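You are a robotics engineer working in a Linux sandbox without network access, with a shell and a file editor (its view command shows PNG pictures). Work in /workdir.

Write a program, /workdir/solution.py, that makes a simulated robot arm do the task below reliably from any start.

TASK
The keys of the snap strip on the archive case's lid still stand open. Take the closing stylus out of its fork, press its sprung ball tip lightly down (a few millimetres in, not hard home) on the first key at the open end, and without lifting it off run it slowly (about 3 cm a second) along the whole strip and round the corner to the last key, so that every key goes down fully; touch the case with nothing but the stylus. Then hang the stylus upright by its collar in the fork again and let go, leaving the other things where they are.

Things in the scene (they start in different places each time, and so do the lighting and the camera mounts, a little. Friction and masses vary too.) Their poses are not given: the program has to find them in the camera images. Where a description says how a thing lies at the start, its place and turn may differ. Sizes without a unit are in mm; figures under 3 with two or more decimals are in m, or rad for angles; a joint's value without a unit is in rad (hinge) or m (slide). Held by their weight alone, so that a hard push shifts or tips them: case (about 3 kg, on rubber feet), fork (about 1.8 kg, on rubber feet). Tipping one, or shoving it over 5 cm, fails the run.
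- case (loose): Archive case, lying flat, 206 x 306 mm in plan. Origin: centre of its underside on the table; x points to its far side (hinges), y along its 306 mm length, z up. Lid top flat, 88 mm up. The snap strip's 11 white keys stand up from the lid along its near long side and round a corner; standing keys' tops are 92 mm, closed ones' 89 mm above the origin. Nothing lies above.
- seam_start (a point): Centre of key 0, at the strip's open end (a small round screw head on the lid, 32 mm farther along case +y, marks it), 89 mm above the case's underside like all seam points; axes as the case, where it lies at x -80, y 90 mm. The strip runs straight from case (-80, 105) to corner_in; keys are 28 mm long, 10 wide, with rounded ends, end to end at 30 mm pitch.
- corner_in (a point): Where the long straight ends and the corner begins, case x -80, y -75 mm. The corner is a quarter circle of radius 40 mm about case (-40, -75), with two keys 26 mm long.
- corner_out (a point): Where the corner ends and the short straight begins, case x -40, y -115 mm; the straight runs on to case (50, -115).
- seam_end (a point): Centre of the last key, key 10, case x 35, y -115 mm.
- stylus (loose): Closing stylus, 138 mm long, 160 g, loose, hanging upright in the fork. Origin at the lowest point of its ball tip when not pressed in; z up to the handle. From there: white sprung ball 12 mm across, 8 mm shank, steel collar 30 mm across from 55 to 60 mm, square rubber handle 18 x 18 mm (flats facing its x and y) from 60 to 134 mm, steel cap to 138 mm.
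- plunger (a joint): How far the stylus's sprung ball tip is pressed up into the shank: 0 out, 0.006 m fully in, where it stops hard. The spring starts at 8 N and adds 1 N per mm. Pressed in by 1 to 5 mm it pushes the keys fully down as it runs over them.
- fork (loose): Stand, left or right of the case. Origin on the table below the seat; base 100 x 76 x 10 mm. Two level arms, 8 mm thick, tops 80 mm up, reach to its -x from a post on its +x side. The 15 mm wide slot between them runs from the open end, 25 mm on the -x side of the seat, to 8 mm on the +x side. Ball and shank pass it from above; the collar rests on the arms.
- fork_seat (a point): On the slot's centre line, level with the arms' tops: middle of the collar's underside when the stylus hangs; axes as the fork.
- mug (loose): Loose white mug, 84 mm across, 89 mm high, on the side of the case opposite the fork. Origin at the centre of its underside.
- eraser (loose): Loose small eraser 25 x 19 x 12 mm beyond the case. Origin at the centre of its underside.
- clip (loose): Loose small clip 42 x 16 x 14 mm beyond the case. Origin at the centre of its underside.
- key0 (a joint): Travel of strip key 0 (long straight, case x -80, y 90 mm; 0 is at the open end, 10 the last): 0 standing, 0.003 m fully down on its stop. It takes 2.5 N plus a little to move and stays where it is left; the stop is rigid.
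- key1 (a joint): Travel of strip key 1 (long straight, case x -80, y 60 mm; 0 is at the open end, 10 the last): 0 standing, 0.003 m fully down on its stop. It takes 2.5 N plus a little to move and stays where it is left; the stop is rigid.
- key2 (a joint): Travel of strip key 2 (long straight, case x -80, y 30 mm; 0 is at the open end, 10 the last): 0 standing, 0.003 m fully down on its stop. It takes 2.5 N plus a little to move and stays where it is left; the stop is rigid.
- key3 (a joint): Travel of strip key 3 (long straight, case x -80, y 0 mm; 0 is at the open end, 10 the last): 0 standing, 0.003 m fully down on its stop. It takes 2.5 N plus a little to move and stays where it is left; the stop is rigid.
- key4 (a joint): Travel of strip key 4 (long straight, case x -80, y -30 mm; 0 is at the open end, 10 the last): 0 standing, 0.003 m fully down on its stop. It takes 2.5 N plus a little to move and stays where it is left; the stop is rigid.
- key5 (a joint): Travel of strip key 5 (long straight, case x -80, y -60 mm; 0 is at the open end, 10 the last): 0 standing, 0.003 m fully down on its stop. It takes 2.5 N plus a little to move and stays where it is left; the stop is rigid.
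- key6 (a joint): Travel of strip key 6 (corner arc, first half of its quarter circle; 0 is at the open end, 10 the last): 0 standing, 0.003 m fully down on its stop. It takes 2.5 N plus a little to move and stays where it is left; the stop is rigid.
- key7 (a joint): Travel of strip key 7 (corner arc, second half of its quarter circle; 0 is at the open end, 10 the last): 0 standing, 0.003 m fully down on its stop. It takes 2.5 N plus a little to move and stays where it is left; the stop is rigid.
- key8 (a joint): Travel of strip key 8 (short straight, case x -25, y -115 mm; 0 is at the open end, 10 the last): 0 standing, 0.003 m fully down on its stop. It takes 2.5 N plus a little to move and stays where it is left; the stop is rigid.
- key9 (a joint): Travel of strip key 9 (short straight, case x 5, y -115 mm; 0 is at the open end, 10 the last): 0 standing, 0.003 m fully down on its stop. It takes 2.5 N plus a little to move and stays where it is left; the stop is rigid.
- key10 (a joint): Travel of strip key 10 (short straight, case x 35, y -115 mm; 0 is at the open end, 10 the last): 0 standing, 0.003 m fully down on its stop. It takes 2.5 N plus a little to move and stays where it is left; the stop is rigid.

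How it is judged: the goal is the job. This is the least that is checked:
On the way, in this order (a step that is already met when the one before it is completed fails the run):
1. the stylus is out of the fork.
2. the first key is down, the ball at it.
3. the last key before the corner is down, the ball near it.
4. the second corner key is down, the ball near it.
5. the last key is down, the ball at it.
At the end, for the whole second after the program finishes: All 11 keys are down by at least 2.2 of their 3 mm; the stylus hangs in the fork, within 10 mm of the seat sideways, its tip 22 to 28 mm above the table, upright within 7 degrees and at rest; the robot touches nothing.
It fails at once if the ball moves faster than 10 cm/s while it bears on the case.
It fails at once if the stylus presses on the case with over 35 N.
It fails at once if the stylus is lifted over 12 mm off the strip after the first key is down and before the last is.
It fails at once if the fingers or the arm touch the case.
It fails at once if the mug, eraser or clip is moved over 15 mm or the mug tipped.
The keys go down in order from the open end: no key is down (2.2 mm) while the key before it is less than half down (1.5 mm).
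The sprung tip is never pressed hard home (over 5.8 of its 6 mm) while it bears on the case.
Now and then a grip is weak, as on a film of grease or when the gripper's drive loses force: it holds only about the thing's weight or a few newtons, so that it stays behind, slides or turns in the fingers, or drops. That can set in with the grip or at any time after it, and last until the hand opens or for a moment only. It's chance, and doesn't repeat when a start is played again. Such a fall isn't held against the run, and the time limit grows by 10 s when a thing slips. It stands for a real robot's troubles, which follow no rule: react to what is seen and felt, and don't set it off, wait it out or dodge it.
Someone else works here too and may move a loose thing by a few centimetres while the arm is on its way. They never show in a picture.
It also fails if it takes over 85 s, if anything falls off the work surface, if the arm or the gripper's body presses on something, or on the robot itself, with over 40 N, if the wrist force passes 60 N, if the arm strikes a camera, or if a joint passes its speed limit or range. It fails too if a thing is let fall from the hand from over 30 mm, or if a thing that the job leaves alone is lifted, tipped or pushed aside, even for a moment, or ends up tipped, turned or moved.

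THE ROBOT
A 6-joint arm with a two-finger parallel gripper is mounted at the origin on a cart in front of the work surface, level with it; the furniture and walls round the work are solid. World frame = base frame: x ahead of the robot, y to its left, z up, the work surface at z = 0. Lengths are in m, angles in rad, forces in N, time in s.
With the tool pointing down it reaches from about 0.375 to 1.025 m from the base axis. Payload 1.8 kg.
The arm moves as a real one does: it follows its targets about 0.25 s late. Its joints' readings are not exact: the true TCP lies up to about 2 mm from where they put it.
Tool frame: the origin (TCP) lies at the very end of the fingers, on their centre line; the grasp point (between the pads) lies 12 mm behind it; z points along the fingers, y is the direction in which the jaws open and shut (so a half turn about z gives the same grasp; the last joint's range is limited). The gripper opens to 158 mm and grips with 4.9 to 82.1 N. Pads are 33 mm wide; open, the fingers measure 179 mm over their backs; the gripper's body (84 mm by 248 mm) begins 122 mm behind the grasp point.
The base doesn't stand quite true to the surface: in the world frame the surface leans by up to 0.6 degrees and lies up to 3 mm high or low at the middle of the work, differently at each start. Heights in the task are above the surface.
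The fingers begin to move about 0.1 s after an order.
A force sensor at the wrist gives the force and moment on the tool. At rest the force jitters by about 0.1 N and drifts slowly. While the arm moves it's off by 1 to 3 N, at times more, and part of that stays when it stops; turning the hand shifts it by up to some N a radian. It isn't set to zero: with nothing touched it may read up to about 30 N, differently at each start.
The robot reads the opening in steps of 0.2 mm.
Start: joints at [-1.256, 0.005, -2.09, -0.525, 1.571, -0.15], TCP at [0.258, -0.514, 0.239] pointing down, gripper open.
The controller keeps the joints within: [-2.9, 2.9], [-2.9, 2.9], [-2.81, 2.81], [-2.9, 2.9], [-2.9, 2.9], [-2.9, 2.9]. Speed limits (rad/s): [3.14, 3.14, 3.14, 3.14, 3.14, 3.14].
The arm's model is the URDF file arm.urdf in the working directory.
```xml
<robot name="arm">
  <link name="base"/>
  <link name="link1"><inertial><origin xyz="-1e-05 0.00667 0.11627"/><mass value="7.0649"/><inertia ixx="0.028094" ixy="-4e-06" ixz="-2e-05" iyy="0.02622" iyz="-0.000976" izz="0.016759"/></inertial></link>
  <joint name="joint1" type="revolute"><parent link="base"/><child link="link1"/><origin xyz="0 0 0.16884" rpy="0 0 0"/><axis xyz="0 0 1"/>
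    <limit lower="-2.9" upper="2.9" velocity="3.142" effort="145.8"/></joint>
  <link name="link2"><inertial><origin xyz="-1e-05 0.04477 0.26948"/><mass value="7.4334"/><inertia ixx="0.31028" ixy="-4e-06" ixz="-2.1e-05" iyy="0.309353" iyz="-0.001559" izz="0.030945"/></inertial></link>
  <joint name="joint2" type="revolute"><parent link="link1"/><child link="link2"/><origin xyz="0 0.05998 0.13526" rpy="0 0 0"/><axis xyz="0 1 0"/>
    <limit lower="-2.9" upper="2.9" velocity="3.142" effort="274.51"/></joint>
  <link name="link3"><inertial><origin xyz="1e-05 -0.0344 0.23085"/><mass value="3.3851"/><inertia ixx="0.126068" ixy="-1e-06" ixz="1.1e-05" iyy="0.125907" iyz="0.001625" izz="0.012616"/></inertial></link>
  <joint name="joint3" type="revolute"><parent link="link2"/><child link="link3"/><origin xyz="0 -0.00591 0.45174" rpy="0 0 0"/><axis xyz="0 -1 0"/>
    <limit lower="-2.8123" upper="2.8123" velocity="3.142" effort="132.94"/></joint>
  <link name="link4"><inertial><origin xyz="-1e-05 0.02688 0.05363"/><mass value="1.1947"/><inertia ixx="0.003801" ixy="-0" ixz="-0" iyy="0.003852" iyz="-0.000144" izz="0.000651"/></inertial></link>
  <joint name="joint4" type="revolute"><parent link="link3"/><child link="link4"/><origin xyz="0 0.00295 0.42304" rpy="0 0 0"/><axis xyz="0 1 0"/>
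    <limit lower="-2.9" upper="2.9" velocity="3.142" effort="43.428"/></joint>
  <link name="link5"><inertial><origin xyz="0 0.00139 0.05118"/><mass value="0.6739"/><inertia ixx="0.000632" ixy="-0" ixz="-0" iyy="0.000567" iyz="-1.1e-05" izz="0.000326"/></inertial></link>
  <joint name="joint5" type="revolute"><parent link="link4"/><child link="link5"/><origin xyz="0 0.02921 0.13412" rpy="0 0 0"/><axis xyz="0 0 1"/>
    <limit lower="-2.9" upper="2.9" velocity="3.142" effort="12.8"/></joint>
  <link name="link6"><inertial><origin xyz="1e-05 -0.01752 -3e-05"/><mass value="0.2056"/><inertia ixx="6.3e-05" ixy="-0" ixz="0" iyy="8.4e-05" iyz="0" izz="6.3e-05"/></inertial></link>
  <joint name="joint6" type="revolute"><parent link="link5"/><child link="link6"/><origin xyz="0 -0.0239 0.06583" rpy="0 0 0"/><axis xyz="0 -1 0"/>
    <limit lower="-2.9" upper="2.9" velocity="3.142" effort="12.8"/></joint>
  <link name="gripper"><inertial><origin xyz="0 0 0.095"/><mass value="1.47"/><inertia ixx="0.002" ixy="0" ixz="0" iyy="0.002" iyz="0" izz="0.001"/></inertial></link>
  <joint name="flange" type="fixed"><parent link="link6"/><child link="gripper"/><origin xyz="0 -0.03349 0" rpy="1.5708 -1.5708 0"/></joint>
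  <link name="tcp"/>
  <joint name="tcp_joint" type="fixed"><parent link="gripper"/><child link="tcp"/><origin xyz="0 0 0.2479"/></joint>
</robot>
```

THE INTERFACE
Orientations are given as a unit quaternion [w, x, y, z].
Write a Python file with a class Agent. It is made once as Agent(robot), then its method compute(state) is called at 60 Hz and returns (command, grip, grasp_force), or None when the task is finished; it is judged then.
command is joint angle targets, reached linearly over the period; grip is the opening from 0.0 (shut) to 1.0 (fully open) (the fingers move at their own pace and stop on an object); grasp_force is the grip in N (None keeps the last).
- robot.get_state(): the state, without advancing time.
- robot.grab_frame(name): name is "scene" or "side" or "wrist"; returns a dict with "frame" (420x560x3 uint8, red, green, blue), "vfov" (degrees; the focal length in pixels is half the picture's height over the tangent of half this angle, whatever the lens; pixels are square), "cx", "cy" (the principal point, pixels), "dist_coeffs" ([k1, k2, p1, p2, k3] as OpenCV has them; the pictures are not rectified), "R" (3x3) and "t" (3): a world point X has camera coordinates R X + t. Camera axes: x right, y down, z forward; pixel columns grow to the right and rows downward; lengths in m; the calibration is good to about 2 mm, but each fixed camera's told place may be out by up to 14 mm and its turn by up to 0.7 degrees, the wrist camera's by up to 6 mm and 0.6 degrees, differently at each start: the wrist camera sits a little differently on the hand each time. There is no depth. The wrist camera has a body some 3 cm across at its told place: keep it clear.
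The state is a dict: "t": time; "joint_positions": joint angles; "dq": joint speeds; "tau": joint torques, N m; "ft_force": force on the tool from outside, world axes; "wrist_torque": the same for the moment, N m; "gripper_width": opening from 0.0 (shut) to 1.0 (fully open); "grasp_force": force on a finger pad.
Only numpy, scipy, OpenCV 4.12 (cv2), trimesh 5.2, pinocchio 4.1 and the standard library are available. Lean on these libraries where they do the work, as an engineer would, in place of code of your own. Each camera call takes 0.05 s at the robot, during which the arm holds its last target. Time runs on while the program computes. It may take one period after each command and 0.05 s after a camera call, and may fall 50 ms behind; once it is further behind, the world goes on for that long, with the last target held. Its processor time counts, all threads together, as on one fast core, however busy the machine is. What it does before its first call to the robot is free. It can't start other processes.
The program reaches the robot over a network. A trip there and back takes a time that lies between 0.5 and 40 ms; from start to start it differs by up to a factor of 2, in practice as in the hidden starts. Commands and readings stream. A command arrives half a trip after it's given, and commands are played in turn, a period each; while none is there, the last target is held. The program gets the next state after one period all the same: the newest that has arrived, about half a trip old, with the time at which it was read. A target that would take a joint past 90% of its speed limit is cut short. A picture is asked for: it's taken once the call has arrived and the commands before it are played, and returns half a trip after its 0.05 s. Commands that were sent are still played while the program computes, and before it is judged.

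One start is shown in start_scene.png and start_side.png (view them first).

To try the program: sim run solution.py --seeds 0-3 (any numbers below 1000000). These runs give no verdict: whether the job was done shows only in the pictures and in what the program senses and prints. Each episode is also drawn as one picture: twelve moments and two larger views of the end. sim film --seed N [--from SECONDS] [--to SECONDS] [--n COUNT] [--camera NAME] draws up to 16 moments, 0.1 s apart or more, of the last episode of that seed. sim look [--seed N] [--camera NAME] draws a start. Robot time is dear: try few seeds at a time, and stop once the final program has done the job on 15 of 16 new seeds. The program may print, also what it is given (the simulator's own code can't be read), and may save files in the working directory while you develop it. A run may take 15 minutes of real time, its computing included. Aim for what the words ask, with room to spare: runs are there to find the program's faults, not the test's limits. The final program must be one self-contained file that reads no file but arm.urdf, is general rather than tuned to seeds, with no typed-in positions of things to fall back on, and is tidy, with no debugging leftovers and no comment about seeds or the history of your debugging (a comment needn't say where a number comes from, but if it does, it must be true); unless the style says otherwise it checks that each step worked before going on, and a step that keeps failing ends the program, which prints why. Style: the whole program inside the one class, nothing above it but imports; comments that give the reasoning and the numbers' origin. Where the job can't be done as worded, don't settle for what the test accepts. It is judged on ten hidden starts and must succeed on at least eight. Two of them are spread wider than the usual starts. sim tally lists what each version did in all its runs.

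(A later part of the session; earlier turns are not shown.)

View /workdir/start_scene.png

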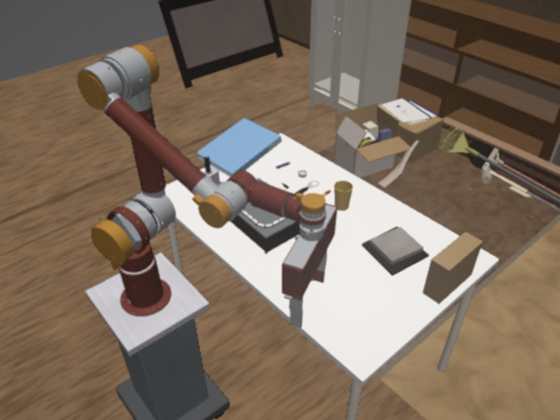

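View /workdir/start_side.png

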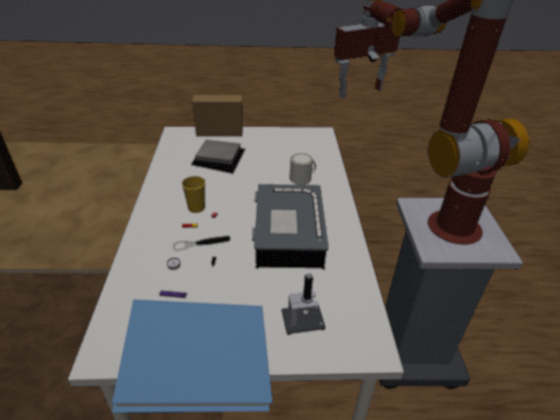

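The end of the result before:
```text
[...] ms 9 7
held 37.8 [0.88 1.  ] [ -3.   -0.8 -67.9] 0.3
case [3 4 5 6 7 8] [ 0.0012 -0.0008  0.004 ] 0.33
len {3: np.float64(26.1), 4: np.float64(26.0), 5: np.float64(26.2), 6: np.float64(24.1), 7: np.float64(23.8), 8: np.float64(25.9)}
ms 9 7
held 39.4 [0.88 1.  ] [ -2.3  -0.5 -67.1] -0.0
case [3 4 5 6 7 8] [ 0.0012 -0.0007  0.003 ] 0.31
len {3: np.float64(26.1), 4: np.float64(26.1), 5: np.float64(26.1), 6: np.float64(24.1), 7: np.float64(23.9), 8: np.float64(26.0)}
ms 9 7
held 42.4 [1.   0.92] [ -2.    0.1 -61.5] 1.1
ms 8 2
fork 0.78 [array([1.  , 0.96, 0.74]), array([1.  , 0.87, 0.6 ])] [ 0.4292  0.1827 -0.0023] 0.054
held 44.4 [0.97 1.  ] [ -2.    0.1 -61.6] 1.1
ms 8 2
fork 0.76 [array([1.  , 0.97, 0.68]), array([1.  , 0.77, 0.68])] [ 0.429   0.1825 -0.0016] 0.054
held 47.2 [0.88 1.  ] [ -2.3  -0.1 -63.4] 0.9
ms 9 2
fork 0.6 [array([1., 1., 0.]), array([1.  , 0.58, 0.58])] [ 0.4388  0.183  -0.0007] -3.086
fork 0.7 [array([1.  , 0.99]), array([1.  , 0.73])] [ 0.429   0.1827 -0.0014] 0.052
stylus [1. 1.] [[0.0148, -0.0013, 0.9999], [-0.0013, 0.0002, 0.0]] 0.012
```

```bash
cd /workdir; python3 - <<'E'
s=open('solution.py').read()
def sub(a,b):
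    global s
    assert s.count(a)==1,a
    s=s.replace(a,b)
sub("smooth = np.log(cv2.GaussianBlur(view.gray, (0, 0), 0.7) + 20)","smooth = cv2.GaussianBlur(view.gray, (0, 0), 0.7)")
sub("""            slope = np.gradient(cv2.remap(smooth, grid, None, cv2.INTER_LINEAR, borderMode=cv2.BORDER_REPLICATE), 0.5, axis=1)
""","""            profiles = cv2.remap(smooth, grid, None, cv2.INTER_LINEAR, borderMode=cv2.BORDER_REPLICATE)
            slope = np.gradient(profiles, 0.5, axis=1) / (profiles.mean(axis=1, keepdims=True) + 20)
""")
sub("full - 0.0018","full - 0.0014")
sub("""            fits = [self.fit_fork(view, centre @ self.pose(rz=flip) @ self.pose(x=-0.005)) for flip in (0, np.pi)]
""","""            guesses = [centre @ self.pose(rz=flip) @ self.pose(x=-0.005) for flip in (0, np.pi)]
            fits = [self.fit_fork(view, guess) for guess in guesses
                    if self.fork is None or guess[:3, 0] @ self.fork[:3, 0] >= 0]
""")
sub("""        if self.held is not None:
            parts.append((slot, 0, [], others))
""","")
sub("{int(k): round(self.key_length(view, k) * 1e3, 1) for","{int(k): float(round(self.key_length(view, k) * 1e3, 1)) for")
open('solution.py','w').write(s)
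E
python3 t3.py | grep -e held -e stylus
cat > t4.py <<'E'
from lib import *
D=load(0);ims=[]
for i in (8,11,12,17,21,22):
    a,w=at(D['views'][i]);a.state['t']=w.t
    T=a.fit_hanging(w) if a.held is None else w.hand@a.fit_held(w)
    im=cv2.resize(D['raw'][i][2]['frame'][205:325,245:365,::-1],(720,720),interpolation=cv2.INTER_CUBIC)
    h,c,co=a.stylus_solids();ball=np.vstack([a.disc(np.sqrt(max(36-z*z,0))/1e3,.006+z/1e3) for z in range(-5,6)])
    for so in (h,c,a.disc(.015,.06),a.disc(.015,.055),ball):
        p,_=a.outline(w,a.apply(T,so),[])
        for u in a.project(w,p): cv2.circle(im,((u-(245,205)+.5)*6).astype(int),1,(0,255,0),-1)
    ims.append(im)
grid(ims,3)
E
python3 t4.py
```

View /workdir/m.png

```text
stylus [0.82 1.  ] [[0.0042, -0.0024, 1.0], [-0.0005, -0.0001, 0.0]] -0.11
stylus [1.   0.81] [[0.0115, -0.0029, 0.9999], [-0.0012, 0.0, 0.0]] -0.101
stylus [1.   0.77] [[0.0119, -0.0015, 0.9999], [-0.0012, -0.0002, 0.0]] -0.101
held 17.6 [0.88 1.  ] [ -2.2  -0.5 -67.2] -0.1
held 18.4 [0.91 1.  ] [ -2.1  -0.5 -67.3] -0.1
held 20.0 [1.   0.91] [ -2.1  -0.5 -66.7] -0.0
held 22.3 [0.88 1.  ] [ -2.2  -0.6 -68.2] -0.3
held 22.3 [0.88 1.  ] [ -2.2  -0.6 -67.8] -0.2
held 26.4 [0.88 1.  ] [ -2.8  -0.6 -67.9] 0.2
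held 26.4 [0.88 1.  ] [ -2.8  -0.6 -68. ] 0.2
held 28.4 [0.88 1.  ] [ -2.2  -1.  -67.7] -0.2
held 30.5 [0.82 1.  ] [ -2.2  -1.  -67.4] -0.1
held 32.5 [0.88 1.  ] [ -2.2  -1.1 -67.7] -0.1
held 34.6 [0.88 1.  ] [ -2.3  -1.3 -69. ] -0.5
held 36.7 [0.91 1.  ] [ -2.6  -1.3 -69.5] -0.2
held 37.8 [0.88 1.  ] [ -2.7  -1.  -69.5] -0.2
held 39.4 [0.88 1.  ] [ -2.2  -0.6 -69. ] -0.5
held 42.4 [1. 1.] [ -2.1  -0.5 -67.3] -0.1
held 44.4 [1. 1.] [ -2.1  -0.5 -67.3] -0.2
held 47.2 [0.88 1.  ] [ -2.2  -0.5 -67.3] -0.1
stylus [1. 1.] [[0.0117, -0.0024, 0.9999], [-0.0007, 0.0004, 0.0]] -0.006
stylus [1.   0.79] [[0.0103, -0.0018, 0.9999], [-0.0016, -0.0002, 0.0]] -0.106
held 20.0 [1.   0.91] [ -2.1  -0.5 -66.7] -0.0
held 22.3 [0.88 1.  ] [ -2.2  -0.6 -68.2] -0.3
held 34.6 [0.88 1.  ] [ -2.3  -1.3 -69. ] -0.5
held 42.4 [1. 1.] [ -2.1  -0.5 -67.3] -0.1
held 44.4 [1. 1.] [ -2.1  -0.5 -67.3] -0.2
```

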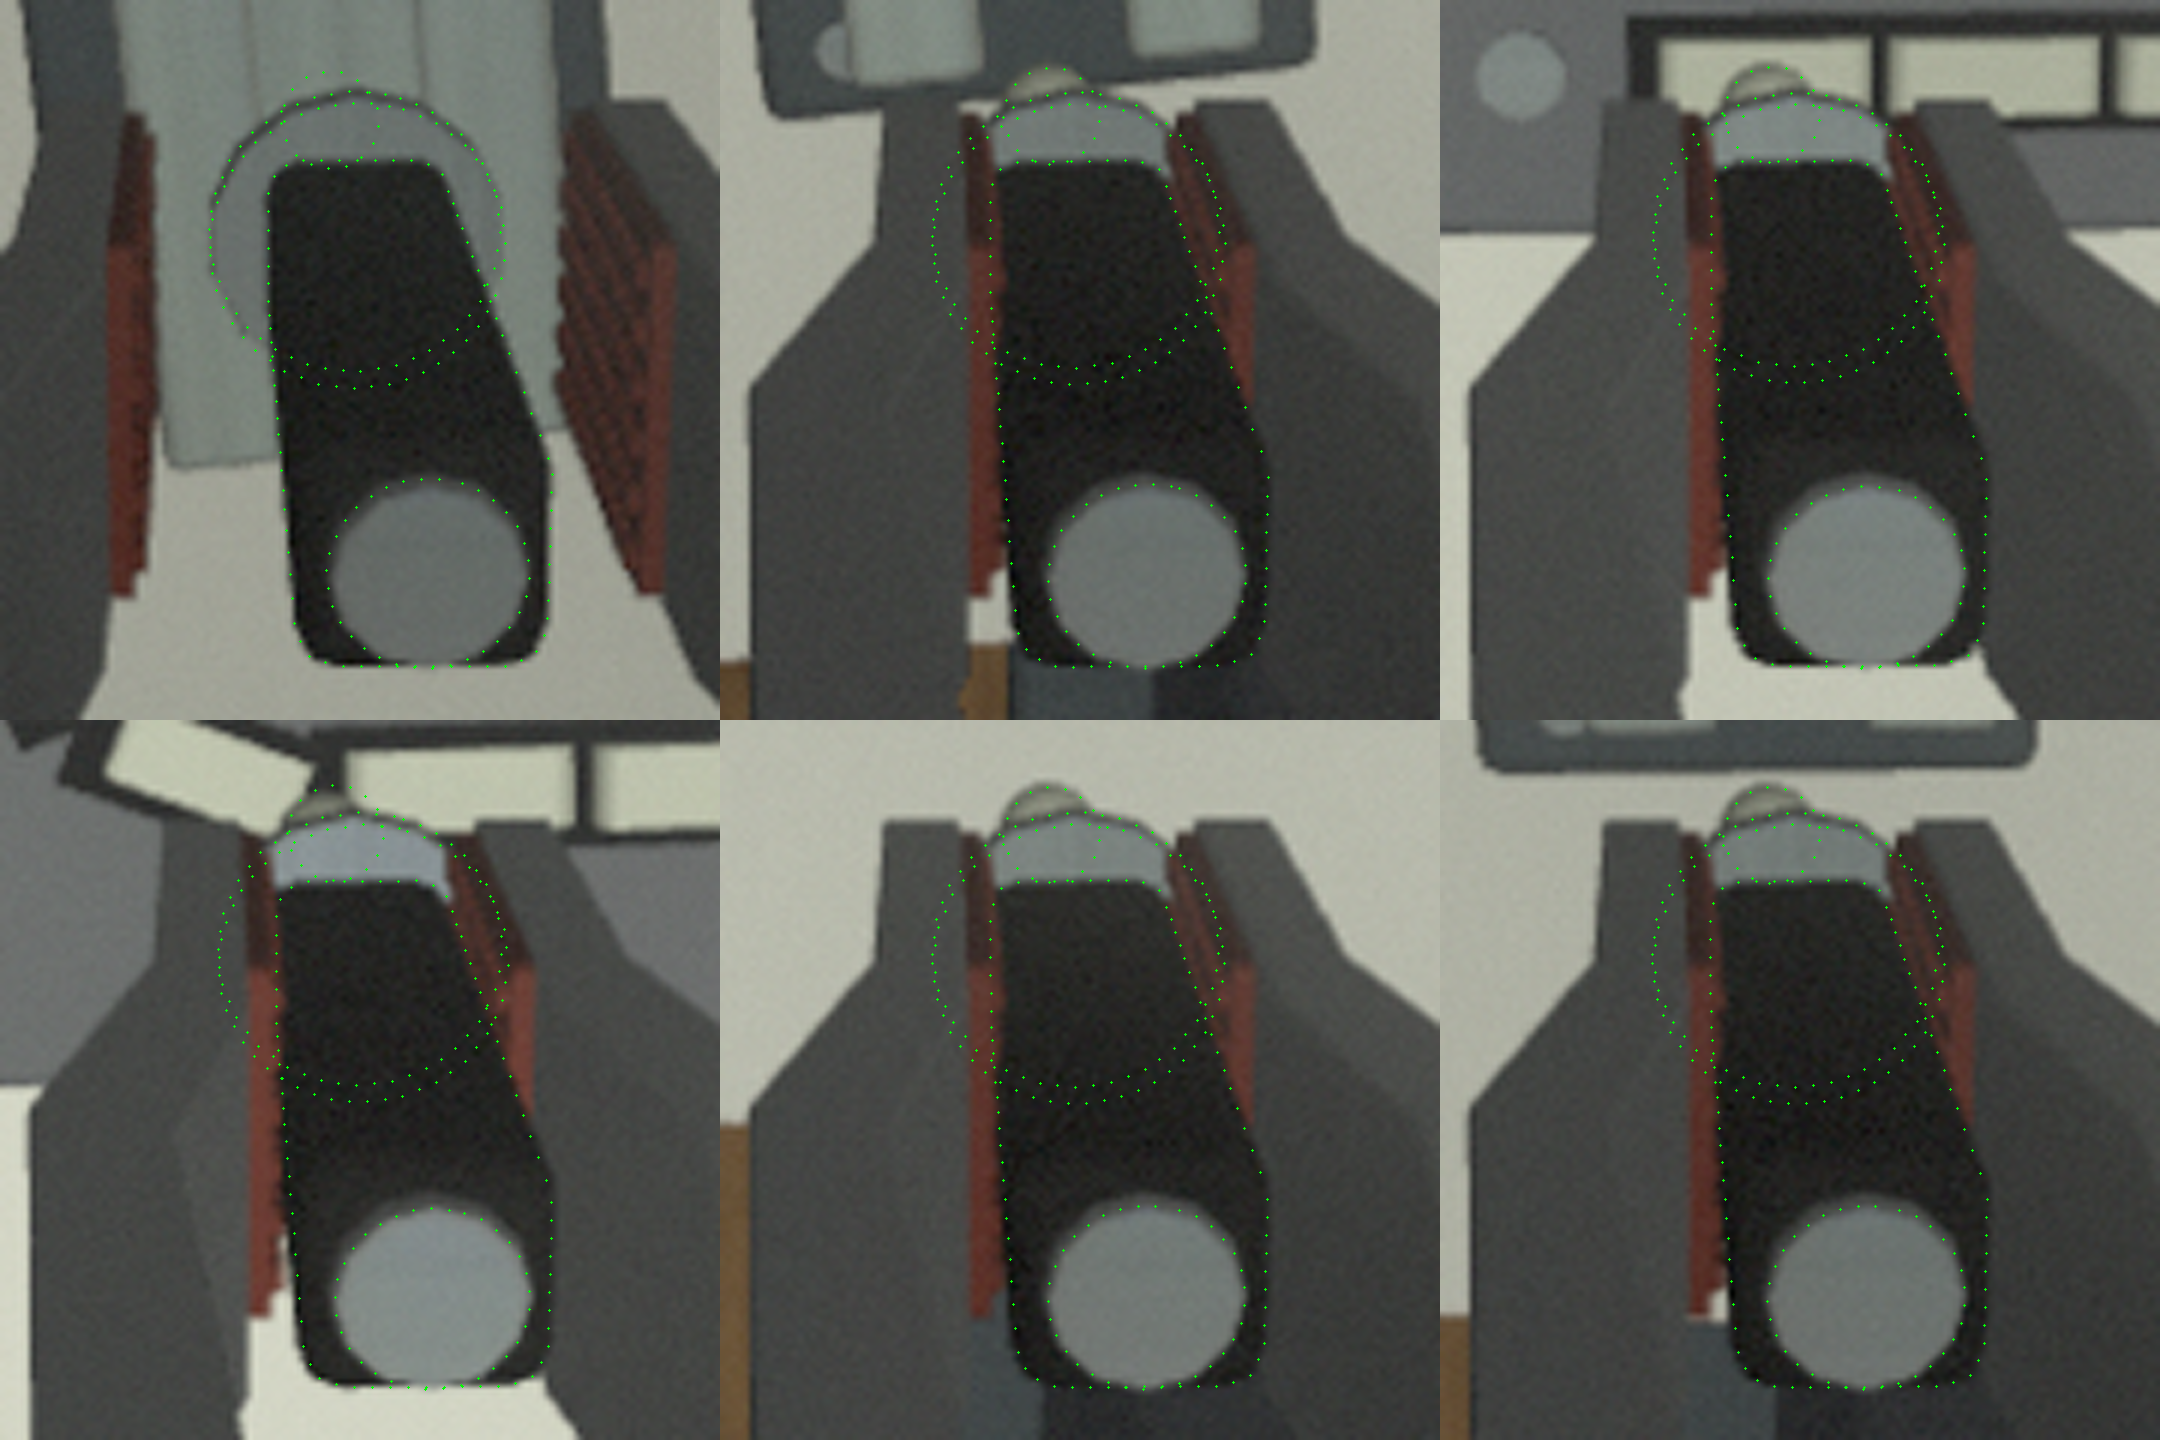

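```bash
cd /workdir; python3 - <<'E'
s=open('solution.py').read()
def sub(a,b):
    global s
    assert s.count(a)==1,a
    s=s.replace(a,b)
sub("0.060, 0.1335, 0.003), self.disc(0.007, 0.1378)","0.061, 0.1325, 0.003), self.disc(0.0068, 0.138)")
sub("def fit_held(self, view):","def fit_held(self, view, slide=0.002):")
sub("np.array([0.003, 0.0005, 0.002, 0.03])","np.array([0.003, 0.0005, slide, 0.03])")
sub("self.held = self.fit_held(self.look()) if","self.held = self.fit_held(self.look(), slide=0.0) if")
open('solution.py','w').write(s)
E
python3 t3.py | grep -e held -e stylus | head -20; cat solution.py tail.py > dev.py; sim run dev.py --seeds 2-5
```

```text
stylus [0.82 1.  ] [[0.0051, -0.0032, 1.0], [-0.0005, -0.0, 0.0]] -0.096
stylus [1.   0.87] [[0.0057, -0.0039, 1.0], [-0.0007, 0.0001, 0.0]] -0.106
stylus [1.   0.85] [[0.0042, -0.0028, 1.0], [-0.0005, -0.0001, 0.0]] -0.105
held 17.6 [0.88 0.89] [ -1.4  -0.1 -63.4] 0.4
held 18.4 [0.85 1.  ] [ -1.3  -0.1 -63.7] 0.3
held 20.0 [0.94 0.91] [ -1.2  -0.1 -63.5] 0.3
held 22.3 [0.85 1.  ] [ -1.3  -0.2 -64.1] 0.2
held 22.3 [0.88 1.  ] [ -1.3  -0.2 -64.4] 0.1
held 26.4 [0.85 1.  ] [ -1.9  -0.2 -63.9] 0.7
held 26.4 [0.85 1.  ] [ -1.9  -0.2 -63.9] 0.7
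held 28.4 [0.85 1.  ] [ -1.3  -0.6 -63.5] 0.3
held 30.5 [0.82 1.  ] [ -1.4  -0.7 -63.9] 0.3
held 32.5 [0.88 1.  ] [ -1.3  -0.7 -63.7] 0.3
held 34.6 [0.85 1.  ] [ -1.3  -0.9 -64.6] -0.0
held 36.7 [0.88 1.  ] [ -1.7  -0.8 -64.9] 0.3
held 37.8 [0.85 1.  ] [ -1.8  -0.5 -64.7] 0.4
held 39.4 [0.85 1.  ] [ -1.2  -0.1 -64.3] 0.0
held 42.4 [1. 1.] [ -1.2  -0.1 -63.8] 0.2
held 44.4 [1. 1.] [ -1.3  -0.1 -63.5] 0.3
held 47.2 [0.88 1.  ] [ -1.3  -0.1 -63.4] 0.3
seed 2: ran (55.65 s, 2.08 s of it while the program computed)
  peaks (forces smoothed over 0.04 s; joint_speed as a share of its limit): {'wrist_N': 12.44, 'joint_speed': 0.62}; upsets: ['case was moved 19 mm at 21.0 s']
  printed:
    d/r005.pkl
    cal 0.22031372786456097 [ 0.0002 -0.0005 -0.      0.0064 -0.0058  0.0022 -0.0015 -0.0007  0.0043
     -0.0006  0.0097  0.0023 -0.0052] [ 0.527348   -0.00678775 -0.00057623] -0.17021634246080775
    fork 0.63 [array([1.  , 0.95]), array([0.98, 0.52])] [ 0.3874 -0.3712 -0.0075] -0.365
    fork 0.75 [array([1.  , 0.81])] [ 0.3876 -0.3715 -0.0059] -0.363
    stylus [0.96 0.95] [[-0.0008, -0.0065, 1.0], [-0.0012, -0.0002, 0.0]] 0.097
    fork 0.77 [array([1.  , 0.73])] [ 0.3868 -0.3715 -0.0056] -0.365
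    stylus [0.94 1.  ] [[-0.0009, -0.0052, 1.0], [-0.0011, -0.0005, 0.0]] 0.1
    fork 0.69 [array([0.82, 0.  ])] [ 0.4512 -0.089  -0.0006] -1.725
    fork 0.52 [array([0., 0.])] [ 0.4618 -0.0583 -0.0006] -1.833
    fork 0.51 [array([0.76, 0.88])] [ 0.3866 -0.3717  0.0014] -0.362
    stylus [0.85 0.71] [[0.0201, 0.0024, 0.9998], [-0.0006, -0.0002, 0.0]] 0.176
    fork 0.65 [array([0.85, 0.  ])] [ 0.4554 -0.1068 -0.0006] -0.157
    fork 0.57 [array([0.88, 0.67])] [ 0.3867 -0.3716 -0.0015] -0.361
    stylus [0.92 0.85] [[0.0132, 0.0013, 0.9999], [-0.0011, -0.0006, 0.0]] 0.141
    held 17.4 [0.97 0.83] [-16.3  -0.5 -77.6] 4.3
    held 18.2 [0.84 0.73] [-14.6  -0.  -73.4] 4.6
    held 22.1 [0.88 0.82] [-12.4  -0.  -73.7] 3.6
     22.1 s  the stylus has moved in the fingers
    case [2 3 4 5 6] [ 0.0168 -0.0052 -0.0029] 0.3
    held 23.3 [0.78 1.  ] [ -2.2   0.1 -72.1] -0.4
     23.3 s  the stylus has moved in the fingers
    case [3 4 5 6] [0.0001 0.0002 0.0003] 0.28
    held 24.4 [0.78 1.  ] [ -2.1   0.2 -72. ] -0.4
    case [2 3 4 5 6] [-0.0002 -0.0002 -0.0001] 0.26
    knee -0.0085 -0.0102 28.45
    held 29.0 [0.78 1.  ] [ -2.4   0.1 -72.3] -0.3
    push 10.307289812760668 59.96615803538589
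    case [ 0  4  5  6  7  8  9 10] [ 0.0004 -0.0011 -0.0013] 0.68
    len {0: 25.7, 4: 28.0, 5: 28.2, 6: 26.0, 7: 25.8, 8: 27.7, 9: 27.7, 10: 27.8}
    held 31.6 [0.78 1.  ] [ -2.1  -0.3 -71.9] -0.4
    case [ 0  1  2  3  7  8  9 10] [ 0.0004 -0.0008  0.0043] 0.67
    len {0: 25.9, 1: 25.7, 2: 25.7, 3: 25.8, 7: 25.8, 8: 27.7, 9: 27.9, 10: 27.8}
    held 35.1 [0.78 1.  ] [ -2.   -0.2 -71.3] -0.3
    case [2 3 4 5 6] [ 0.0007 -0.0005  0.0037] 0.38
    len {2: 25.9, 3: 25.9, 4: 26.0, 5: 25.9, 6: 23.7}
    held 38.7 [0.88 1.  ] [ -1.8   0.1 -67.9] 0.4
    held 43.1 [0.91 1.  ] [ -2.2   0.5 -67.8] 0.6
    case [ 3  4  5  6  7  8  9 10] [-0.0003  0.0007  0.0021] 0.22
    len {3: 25.8, 4: 25.9, 5: 25.8, 6: 23.8, 7: 23.8, 8: 25.8, 9: 25.8, 10: 25.9}
    fork 0.83 [array([1.  , 0.84])] [ 0.3876 -0.3719 -0.0069] -0.362
    held 46.6 [0.94 1.  ] [ -2.2   0.  -72.4] -0.5
    fork 0.81 [array([1.  , 0.77])] [ 0.3869 -0.3718 -0.0066] -0.362
    held 48.1 [0.97 1.  ] [ -2.1   0.2 -72.5] -0.5
    held 50.0 [0.94 1.  ] [ -2.2   0.  -72.7] -0.5
    seat 3.2402502835450164 0.0238571049817142
    fork 0.72 [array([1.  , 0.89])] [ 0.3873 -0.3713 -0.0063] -0.363
    stylus [0.98 1.  ] [[-0.0014, -0.006, 1.0], [0.0025, -0.0003, 0.0]] -0.045
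     53.9 s  done
seed 3: ran (63.08 s, 3.52 s of it while the program computed)
  peaks (forces smoothed over 0.04 s; joint_speed as a share of its limit): {'wrist_N': 15.16, 'joint_speed': 0.62}; upsets: ['case was moved 25 mm at 3.8 s']
  printed:
    d/r003.pkl
    cal 0.19517822466743667 [ 0.0005  0.0009  0.002   0.0027  0.0008  0.0077  0.0005  0.0012 -0.0004
     -0.0023  0.0072  0.0015 -0.0079] [ 0.55238111  0.07828696 -0.00227068] -0.0552006606183402
    fork 0.67 [array([0.96, 0.91]), array([0.97, 0.59])] [ 0.5378 -0.3831 -0.0026] -0.243
    fork 0.74 [array([0.99, 0.75])] [ 0.5379 -0.3838 -0.0045] -0.239
    stylus [0.98 1.  ] [[-0.0041, -0.0062, 1.0], [-0.001, -0.0002, 0.0]] 0.04
    fork 0.72 [array([1.  , 0.72])] [ 0.5378 -0.3841 -0.0042] -0.243
    stylus [1.   0.83] [[-0.0062, -0.0072, 1.0], [-0.001, -0.0002, 0.0]] 0.041
    fork 0.47 [array([0.46, 0.15])] [ 0.476  -0.3517 -0.003 ] -1.362
    fork 0.45 [array([0.72, 0.77])] [ 0.5379 -0.3845  0.0065] -0.242
    stylus [0.8  0.38] [[0.0239, 0.009, 0.9997], [-0.0003, -0.0001, 0.0]] 0.163
    fork 0.73 [array([1.  , 0.77])] [ 0.5379 -0.3837 -0.004 ] -0.241
    stylus [0.96 1.  ] [[-0.0038, -0.0056, 1.0], [-0.0009, -0.0003, 0.0]] 0.038
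    fork 0.72 [array([1.  , 0.72])] [ 0.5378 -0.3841 -0.0043] -0.242
    stylus [0.99 0.83] [[-0.0069, -0.0063, 1.0], [-0.001, -0.0003, 0.0]] 0.037
    fork 0.47 [array([0.48, 0.18])] [ 0.4748 -0.3517 -0.0061] -1.365
    fork 0.46 [array([0.72, 0.86])] [ 0.5379 -0.3846  0.0067] -0.24
    stylus [0.78 0.35] [[0.0252, 0.0089, 0.9996], [-0.0003, 0.0, 0.0]] 0.156
    fork 0.73 [array([1.  , 0.77])] [ 0.5379 -0.3837 -0.004 ] -0.239
    stylus [0.96 1.  ] [[-0.0033, -0.0056, 1.0], [-0.001, -0.0003, 0.0]] 0.041
    fork 0.72 [array([1.  , 0.74])] [ 0.5378 -0.3841 -0.0042] -0.242
    stylus [0.99 0.9 ] [[-0.0047, -0.0062, 1.0], [-0.0012, -0.0003, 0.0]] 0.041
    fork 0.47 [array([1.  , 0.53])] [ 0.5379 -0.3841 -0.0033] -0.239
    fork 0.46 [array([0.49, 0.21])] [ 0.4747 -0.3524 -0.0048] -1.36
    fork 0.43 [array([0., 0.])] [ 0.4213 -0.2355 -0.0021] 1.263
    fork 0.69 [array([0.99, 0.66])] [ 0.5379 -0.3838 -0.0032] -0.244
    stylus [0.97 0.89] [[-0.0027, -0.0056, 1.0], [-0.001, -0.0004, 0.0]] 0.046
    held 27.1 [0.89 1.  ] [   0.2   -0.2 -105. ] -0.4
    held 27.9 [0.89 1.  ] [  -0.3   -0.5 -107.6] -0.6
    held 32.0 [0.93 1.  ] [  -0.3   -0.5 -108.2] -0.7
    case [2 3 4 5 6 7 8 9] [-0.0003  0.     -0.0044] 0.31
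    knee -0.0075 -0.0097 35.9167
    held 36.5 [0.89 1.  ] [  -0.7   -0.5 -107.4] -0.4
    push 9.234480593591913 59.979405999183655
    case [ 0  4  5  6  7  8  9 10] [ 0.0004 -0.0005  0.0004] 0.33
    len {0: 25.9, 4: 28.0, 5: 28.1, 6: 26.1, 7: 26.0, 8: 27.9, 9: 28.2, 10: 28.2}
    held 39.0 [0.89 1.  ] [  -0.5   -0.8 -107. ] -0.5
    case [ 0  1  2  3  7  8  9 10] [ 0.0004 -0.0004  0.0031] 0.4
    len {0: 26.1, 1: 25.9, 2: 25.9, 3: 26.0, 7: 26.0, 8: 28.0, 9: 28.0, 10: 28.2}
    held 42.5 [0.93 1.  ] [  -0.4   -1.3 -107.2] -0.5
    case [ 2  3  4  5  6 10] [-0.0001  0.0005 -0.0001] 0.29
    len {2: 25.9, 3: 26.0, 4: 26.0, 5: 25.9, 6: 24.0, 10: 28.3}
    held 46.2 [0.89 1.  ] [-1.000e-01 -9.000e-01 -1.065e+02] -0.5
    held 50.9 [0.89 1.  ] [  -0.3   -0.5 -107. ] -0.5
    case [ 3  4  5  6  7  8  9 10] [-0.0002  0.0004  0.0025] 0.21
    len {3: 25.8, 4: 26.0, 5: 26.1, 6: 24.1, 7: 24.1, 8: 26.1, 9: 26.1, 10: 26.2}
    fork 0.81 [array([1.  , 0.78])] [ 0.5382 -0.384  -0.006 ] -0.241
    held 54.1 [0.89 1.  ] [  -0.3   -0.5 -107.6] -0.6
    fork 0.81 [array([1.  , 0.74])] [ 0.538  -0.3843 -0.0054] -0.241
    held 55.5 [0.89 1.  ] [  -0.3   -0.3 -108.1] -0.7
    held 57.3 [0.89 1.  ] [  -0.3   -0.6 -107.9] -0.7
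    seat 3.2736867203619555 0.024314008713739874
    fork 0.78 [array([1.  , 0.73])] [ 0.5378 -0.3836 -0.005 ] -0.242
    stylus [0.97 1.  ] [[-0.005, -0.0069, 1.0], [0.0026, 0.0001, 0.0]] -0.011
     61.3 s  done
seed 4: ran (50.28 s, 1.77 s of it while the program computed)
  peaks (forces smoothed over 0.04 s; joint_speed as a share of its limit): {'wrist_N': 12.97, 'joint_speed': 0.62}
  printed:
    d/r002.pkl
    cal 0.20646747332941828 [ 0.0011  0.005  -0.0032  0.0059 -0.0011  0.0048 -0.0025 -0.0005 -0.0017
      0.0036  0.0018  0.0068 -0.0034] [ 0.56791876 -0.06606133  0.00357226] -0.16510799313766075
    fork 0.72 [array([1., 1.]), array([0.98, 0.74])] [ 0.4649 -0.2981  0.0008] -0.257
    fork 0.71 [array([1.  , 0.99])] [ 0.4639 -0.2983  0.0031] -0.256
    stylus [0.98 1.  ] [[0.0064, 0.0007, 1.0], [-0.0006, -0.0001, 0.0]] 0.085
    fork 0.74 [array([1., 1.])] [ 0.4636 -0.2985  0.0027] -0.258
    stylus [0.95 0.93] [[0.0055, 0.001, 1.0], [-0.0008, -0.0003, 0.0]] 0.089
    fork 0.48 [array([1., 1.])] [ 0.4634 -0.2986  0.003 ] -0.254
    stylus [0.96 0.88] [[0.0046, 0.001, 1.0], [-0.0006, -0.0002, 0.0]] 0.087
    held 15.9 [0.88 1.  ] [ -0.5  -0.3 -63. ] 0.3
    held 16.6 [0.88 1.  ] [ -0.6  -0.3 -63.8] 0.2
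    held 20.0 [0.88 1.  ] [ -0.7  -0.3 -63.9] 0.3
    case [3 4 5 6] [-0.      0.0005 -0.0011] 0.26
    knee -0.0061 -0.008 23.5417
    held 24.1 [0.88 1.  ] [ -1.1  -0.4 -64.2] 0.5
    push 9.62719787851833 59.99883413314819
    case [ 0  4  5  6  7  8  9 10] [ 0.0001 -0.0009 -0.0026] 0.34
    len {0: 26.2, 4: 28.3, 5: 28.4, 6: 26.3, 7: 26.2, 8: 28.1, 9: 28.0, 10: 28.2}
    held 26.6 [0.88 1.  ] [ -0.7  -0.8 -64. ] 0.2
    case [ 0  1  2  3  7  8  9 10] [-0.0003 -0.0005  0.0036] 0.47
    len {0: 26.3, 1: 26.0, 2: 26.2, 3: 26.3, 7: 26.4, 8: 28.3, 9: 28.2, 10: 28.3}
    held 30.2 [0.88 1.  ] [ -0.9  -0.8 -63.9] 0.4
    case [3 4 5 6] [0.0002 0.0002 0.0028] 0.33
    len {3: 26.3, 4: 26.4, 5: 26.4, 6: 24.4}
    held 33.8 [0.97 1.  ] [ -0.6  -0.6 -62.5] 0.5
    held 38.3 [0.91 1.  ] [ -0.8  -0.2 -63.3] 0.4
    case [ 3  4  5  6  7  8  9 10] [-0.0004 -0.0001  0.0008] 0.29
    len {3: 26.0, 4: 26.2, 5: 26.2, 6: 24.4, 7: 24.3, 8: 26.3, 9: 26.4, 10: 26.5}
    fork 0.82 [array([1.  , 0.98])] [ 0.4643 -0.2982  0.0022] -0.256
    held 41.5 [1. 1.] [ -0.6  -0.3 -63.9] 0.2
    fork 0.79 [array([1.  , 0.96])] [ 0.4637 -0.2984  0.0026] -0.256
    held 43.0 [0.88 1.  ] [ -0.6  -0.3 -64.3] 0.1
    held 44.7 [0.88 1.  ] [ -0.6  -0.4 -64.2] 0.1
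    seat 3.1446974122899216 0.025132954808601143
    fork 0.75 [array([1., 1.])] [ 0.4639 -0.2983  0.003 ] -0.255
    stylus [0.95 1.  ] [[0.0043, 0.0004, 1.0], [0.0015, -0.0005, 0.0]] -0.006
     48.6 s  done
seed 5: ran (64.23 s, 2.29 s of it while the program computed)
  peaks (forces smoothed over 0.04 s; joint_speed as a share of its limit): {'wrist_N': 11.9, 'joint_speed': 0.66}
  printed:
    d/r004.pkl
    cal 0.17885131032165408 [-0.0008  0.0066 -0.0013  0.002  -0.0029  0.0048 -0.0014 -0.0044 -0.0035
     -0.0012  0.0097  0.0028 -0.004 ] [ 0.50562482 -0.09747213 -0.00123246] -0.09330543710129446
    fork 0.43 [array([0.85, 0.  ]), array([0.88, 0.  ])] [ 0.3864  0.0128 -0.0016] -1.667
    fork 0.43 [array([0., 0.]), array([0., 0.])] [ 0.3515 -0.498  -0.0012] 1.309
    fork 0.37 [array([0.57, 0.19]), array([0.54, 0.27])] [ 0.2647 -0.1466 -0.0015] 3.138
    fork 0.84 [array([1., 1.]), array([1.  , 0.56])] [ 0.4658  0.276  -0.0016] -0.372
    fork 0.74 [array([1.  , 0.97])] [0.4651 0.2752 0.0021] -0.376
    stylus [0.98 1.  ] [[0.0136, -0.0073, 0.9999], [-0.0009, -0.0003, 0.0]] -0.008
    fork 0.77 [array([0.98, 0.97])] [4.649e-01 2.751e-01 3.000e-04] -0.379
    stylus [0.95 0.93] [[0.0084, -0.0117, 0.9999], [-0.0007, -0.0, 0.0]] -0.018
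    fork 0.52 [array([0.72, 0.89])] [0.4651 0.2747 0.0039] -0.371
    stylus [1.   0.85] [[0.016, -0.0062, 0.9999], [-0.0007, -0.0001, 0.0]] -0.009
    held 18.3 [0.88 1.  ] [ -0.5  -0.2 -63. ] 0.4
    held 19.1 [0.88 1.  ] [ -0.6  -0.2 -63.8] 0.3
    held 22.5 [0.88 1.  ] [ -0.6  -0.3 -63.9] 0.3
    case [3 4 5 6] [-0.0012  0.0004 -0.0026] 0.15
    knee -0.0057 -0.0075 26.325
    held 26.9 [0.91 1.  ] [ -1.   -0.3 -64.4] 0.5
    push 9.6689100181146 59.94134208653122
    case [ 0  5  6  7  8  9 10] [ 0.0007 -0.0008 -0.001 ] 0.34
    len {0: 26.3, 5: 28.4, 6: 26.3, 7: 26.3, 8: 28.2, 9: 28.2, 10: 28.3}
    held 29.4 [0.88 1.  ] [ -0.6  -0.5 -63.6] 0.4
    case [ 0  1  2  3  7  8  9 10] [ 0.0006 -0.0003  0.0033] 0.39
    len {0: 26.3, 1: 26.2, 2: 26.2, 3: 26.3, 7: 26.6, 8: 28.7, 9: 28.4, 10: 28.6}
    held 33.0 [0.91 1.  ] [ -0.6  -0.7 -63.5] 0.4
    case [3 4 5 6] [ 0.0001 -0.      0.002 ] 0.22
    len {3: 26.4, 4: 26.8, 5: 26.6, 6: 24.7}
    held 36.6 [0.88 1.  ] [ -0.6  -0.6 -63.9] 0.3
    held 41.0 [0.88 1.  ] [ -0.6  -0.2 -63.9] 0.3
    case [ 3  4  5  6  7  8  9 10] [0.0001 0.0006 0.0011] 0.39
    len {3: 26.4, 4: 26.2, 5: 26.4, 6: 24.5, 7: 24.4, 8: 26.5, 9: 26.6, 10: 26.6}
     42.0 s  keys [ 9 10] are not seen down
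    held 43.1 [0.88 1.  ] [ -0.6  -0.2 -63.9] 0.3
    case [3 4 5 6 7] [-0.0003 -0.0004 -0.0023] 0.1
    knee -0.0051 -0.0077 46.8083
    held 47.4 [0.88 1.  ] [ -0.6  -0.3 -63.9] 0.3
    push 9.413879206619606 59.95302560739219
    held 51.2 [0.88 1.  ] [ -0.6  -0.2 -63.9] 0.3
    case [ 3  4  5  6  7  8  9 10] [-0.      0.0002  0.0005] 0.21
    len {3: 26.2, 4: 26.4, 5: 26.4, 6: 24.4, 7: 24.4, 8: 26.4, 9: 26.5, 10: 26.4}
    fork 0.84 [array([1.  , 0.94])] [ 0.465   0.2747 -0.0008] -0.37
    held 55.4 [1. 1.] [ -0.7  -0.3 -64.3] 0.3
    fork 0.78 [array([0.94, 0.93])] [ 4.649e-01  2.745e-01 -4.000e-04] -0.376
    held 56.9 [0.88 1.  ] [ -0.6  -0.4 -63.9] 0.3
    held 58.6 [0.88 1.  ] [ -0.6  -0.3 -63.8] 0.3
    seat 3.1552281661723227 0.025764009478537794
    fork 0.81 [array([0.98, 1.  ])] [0.4651 0.2751 0.0032] -0.374
    stylus [1. 1.] [[0.0134, -0.0079, 0.9999], [0.0007, 0.0018, 0.0]] 0.009
     62.5 s  done
seed 2 drawn, picture: /workdir/pics/film_8_2.png
seed 3 drawn, picture: /workdir/pics/film_8_3.png
seed 4 drawn, picture: /workdir/pics/film_8_4.png
seed 5 drawn, picture: /workdir/pics/film_8_5.png
4 run
```

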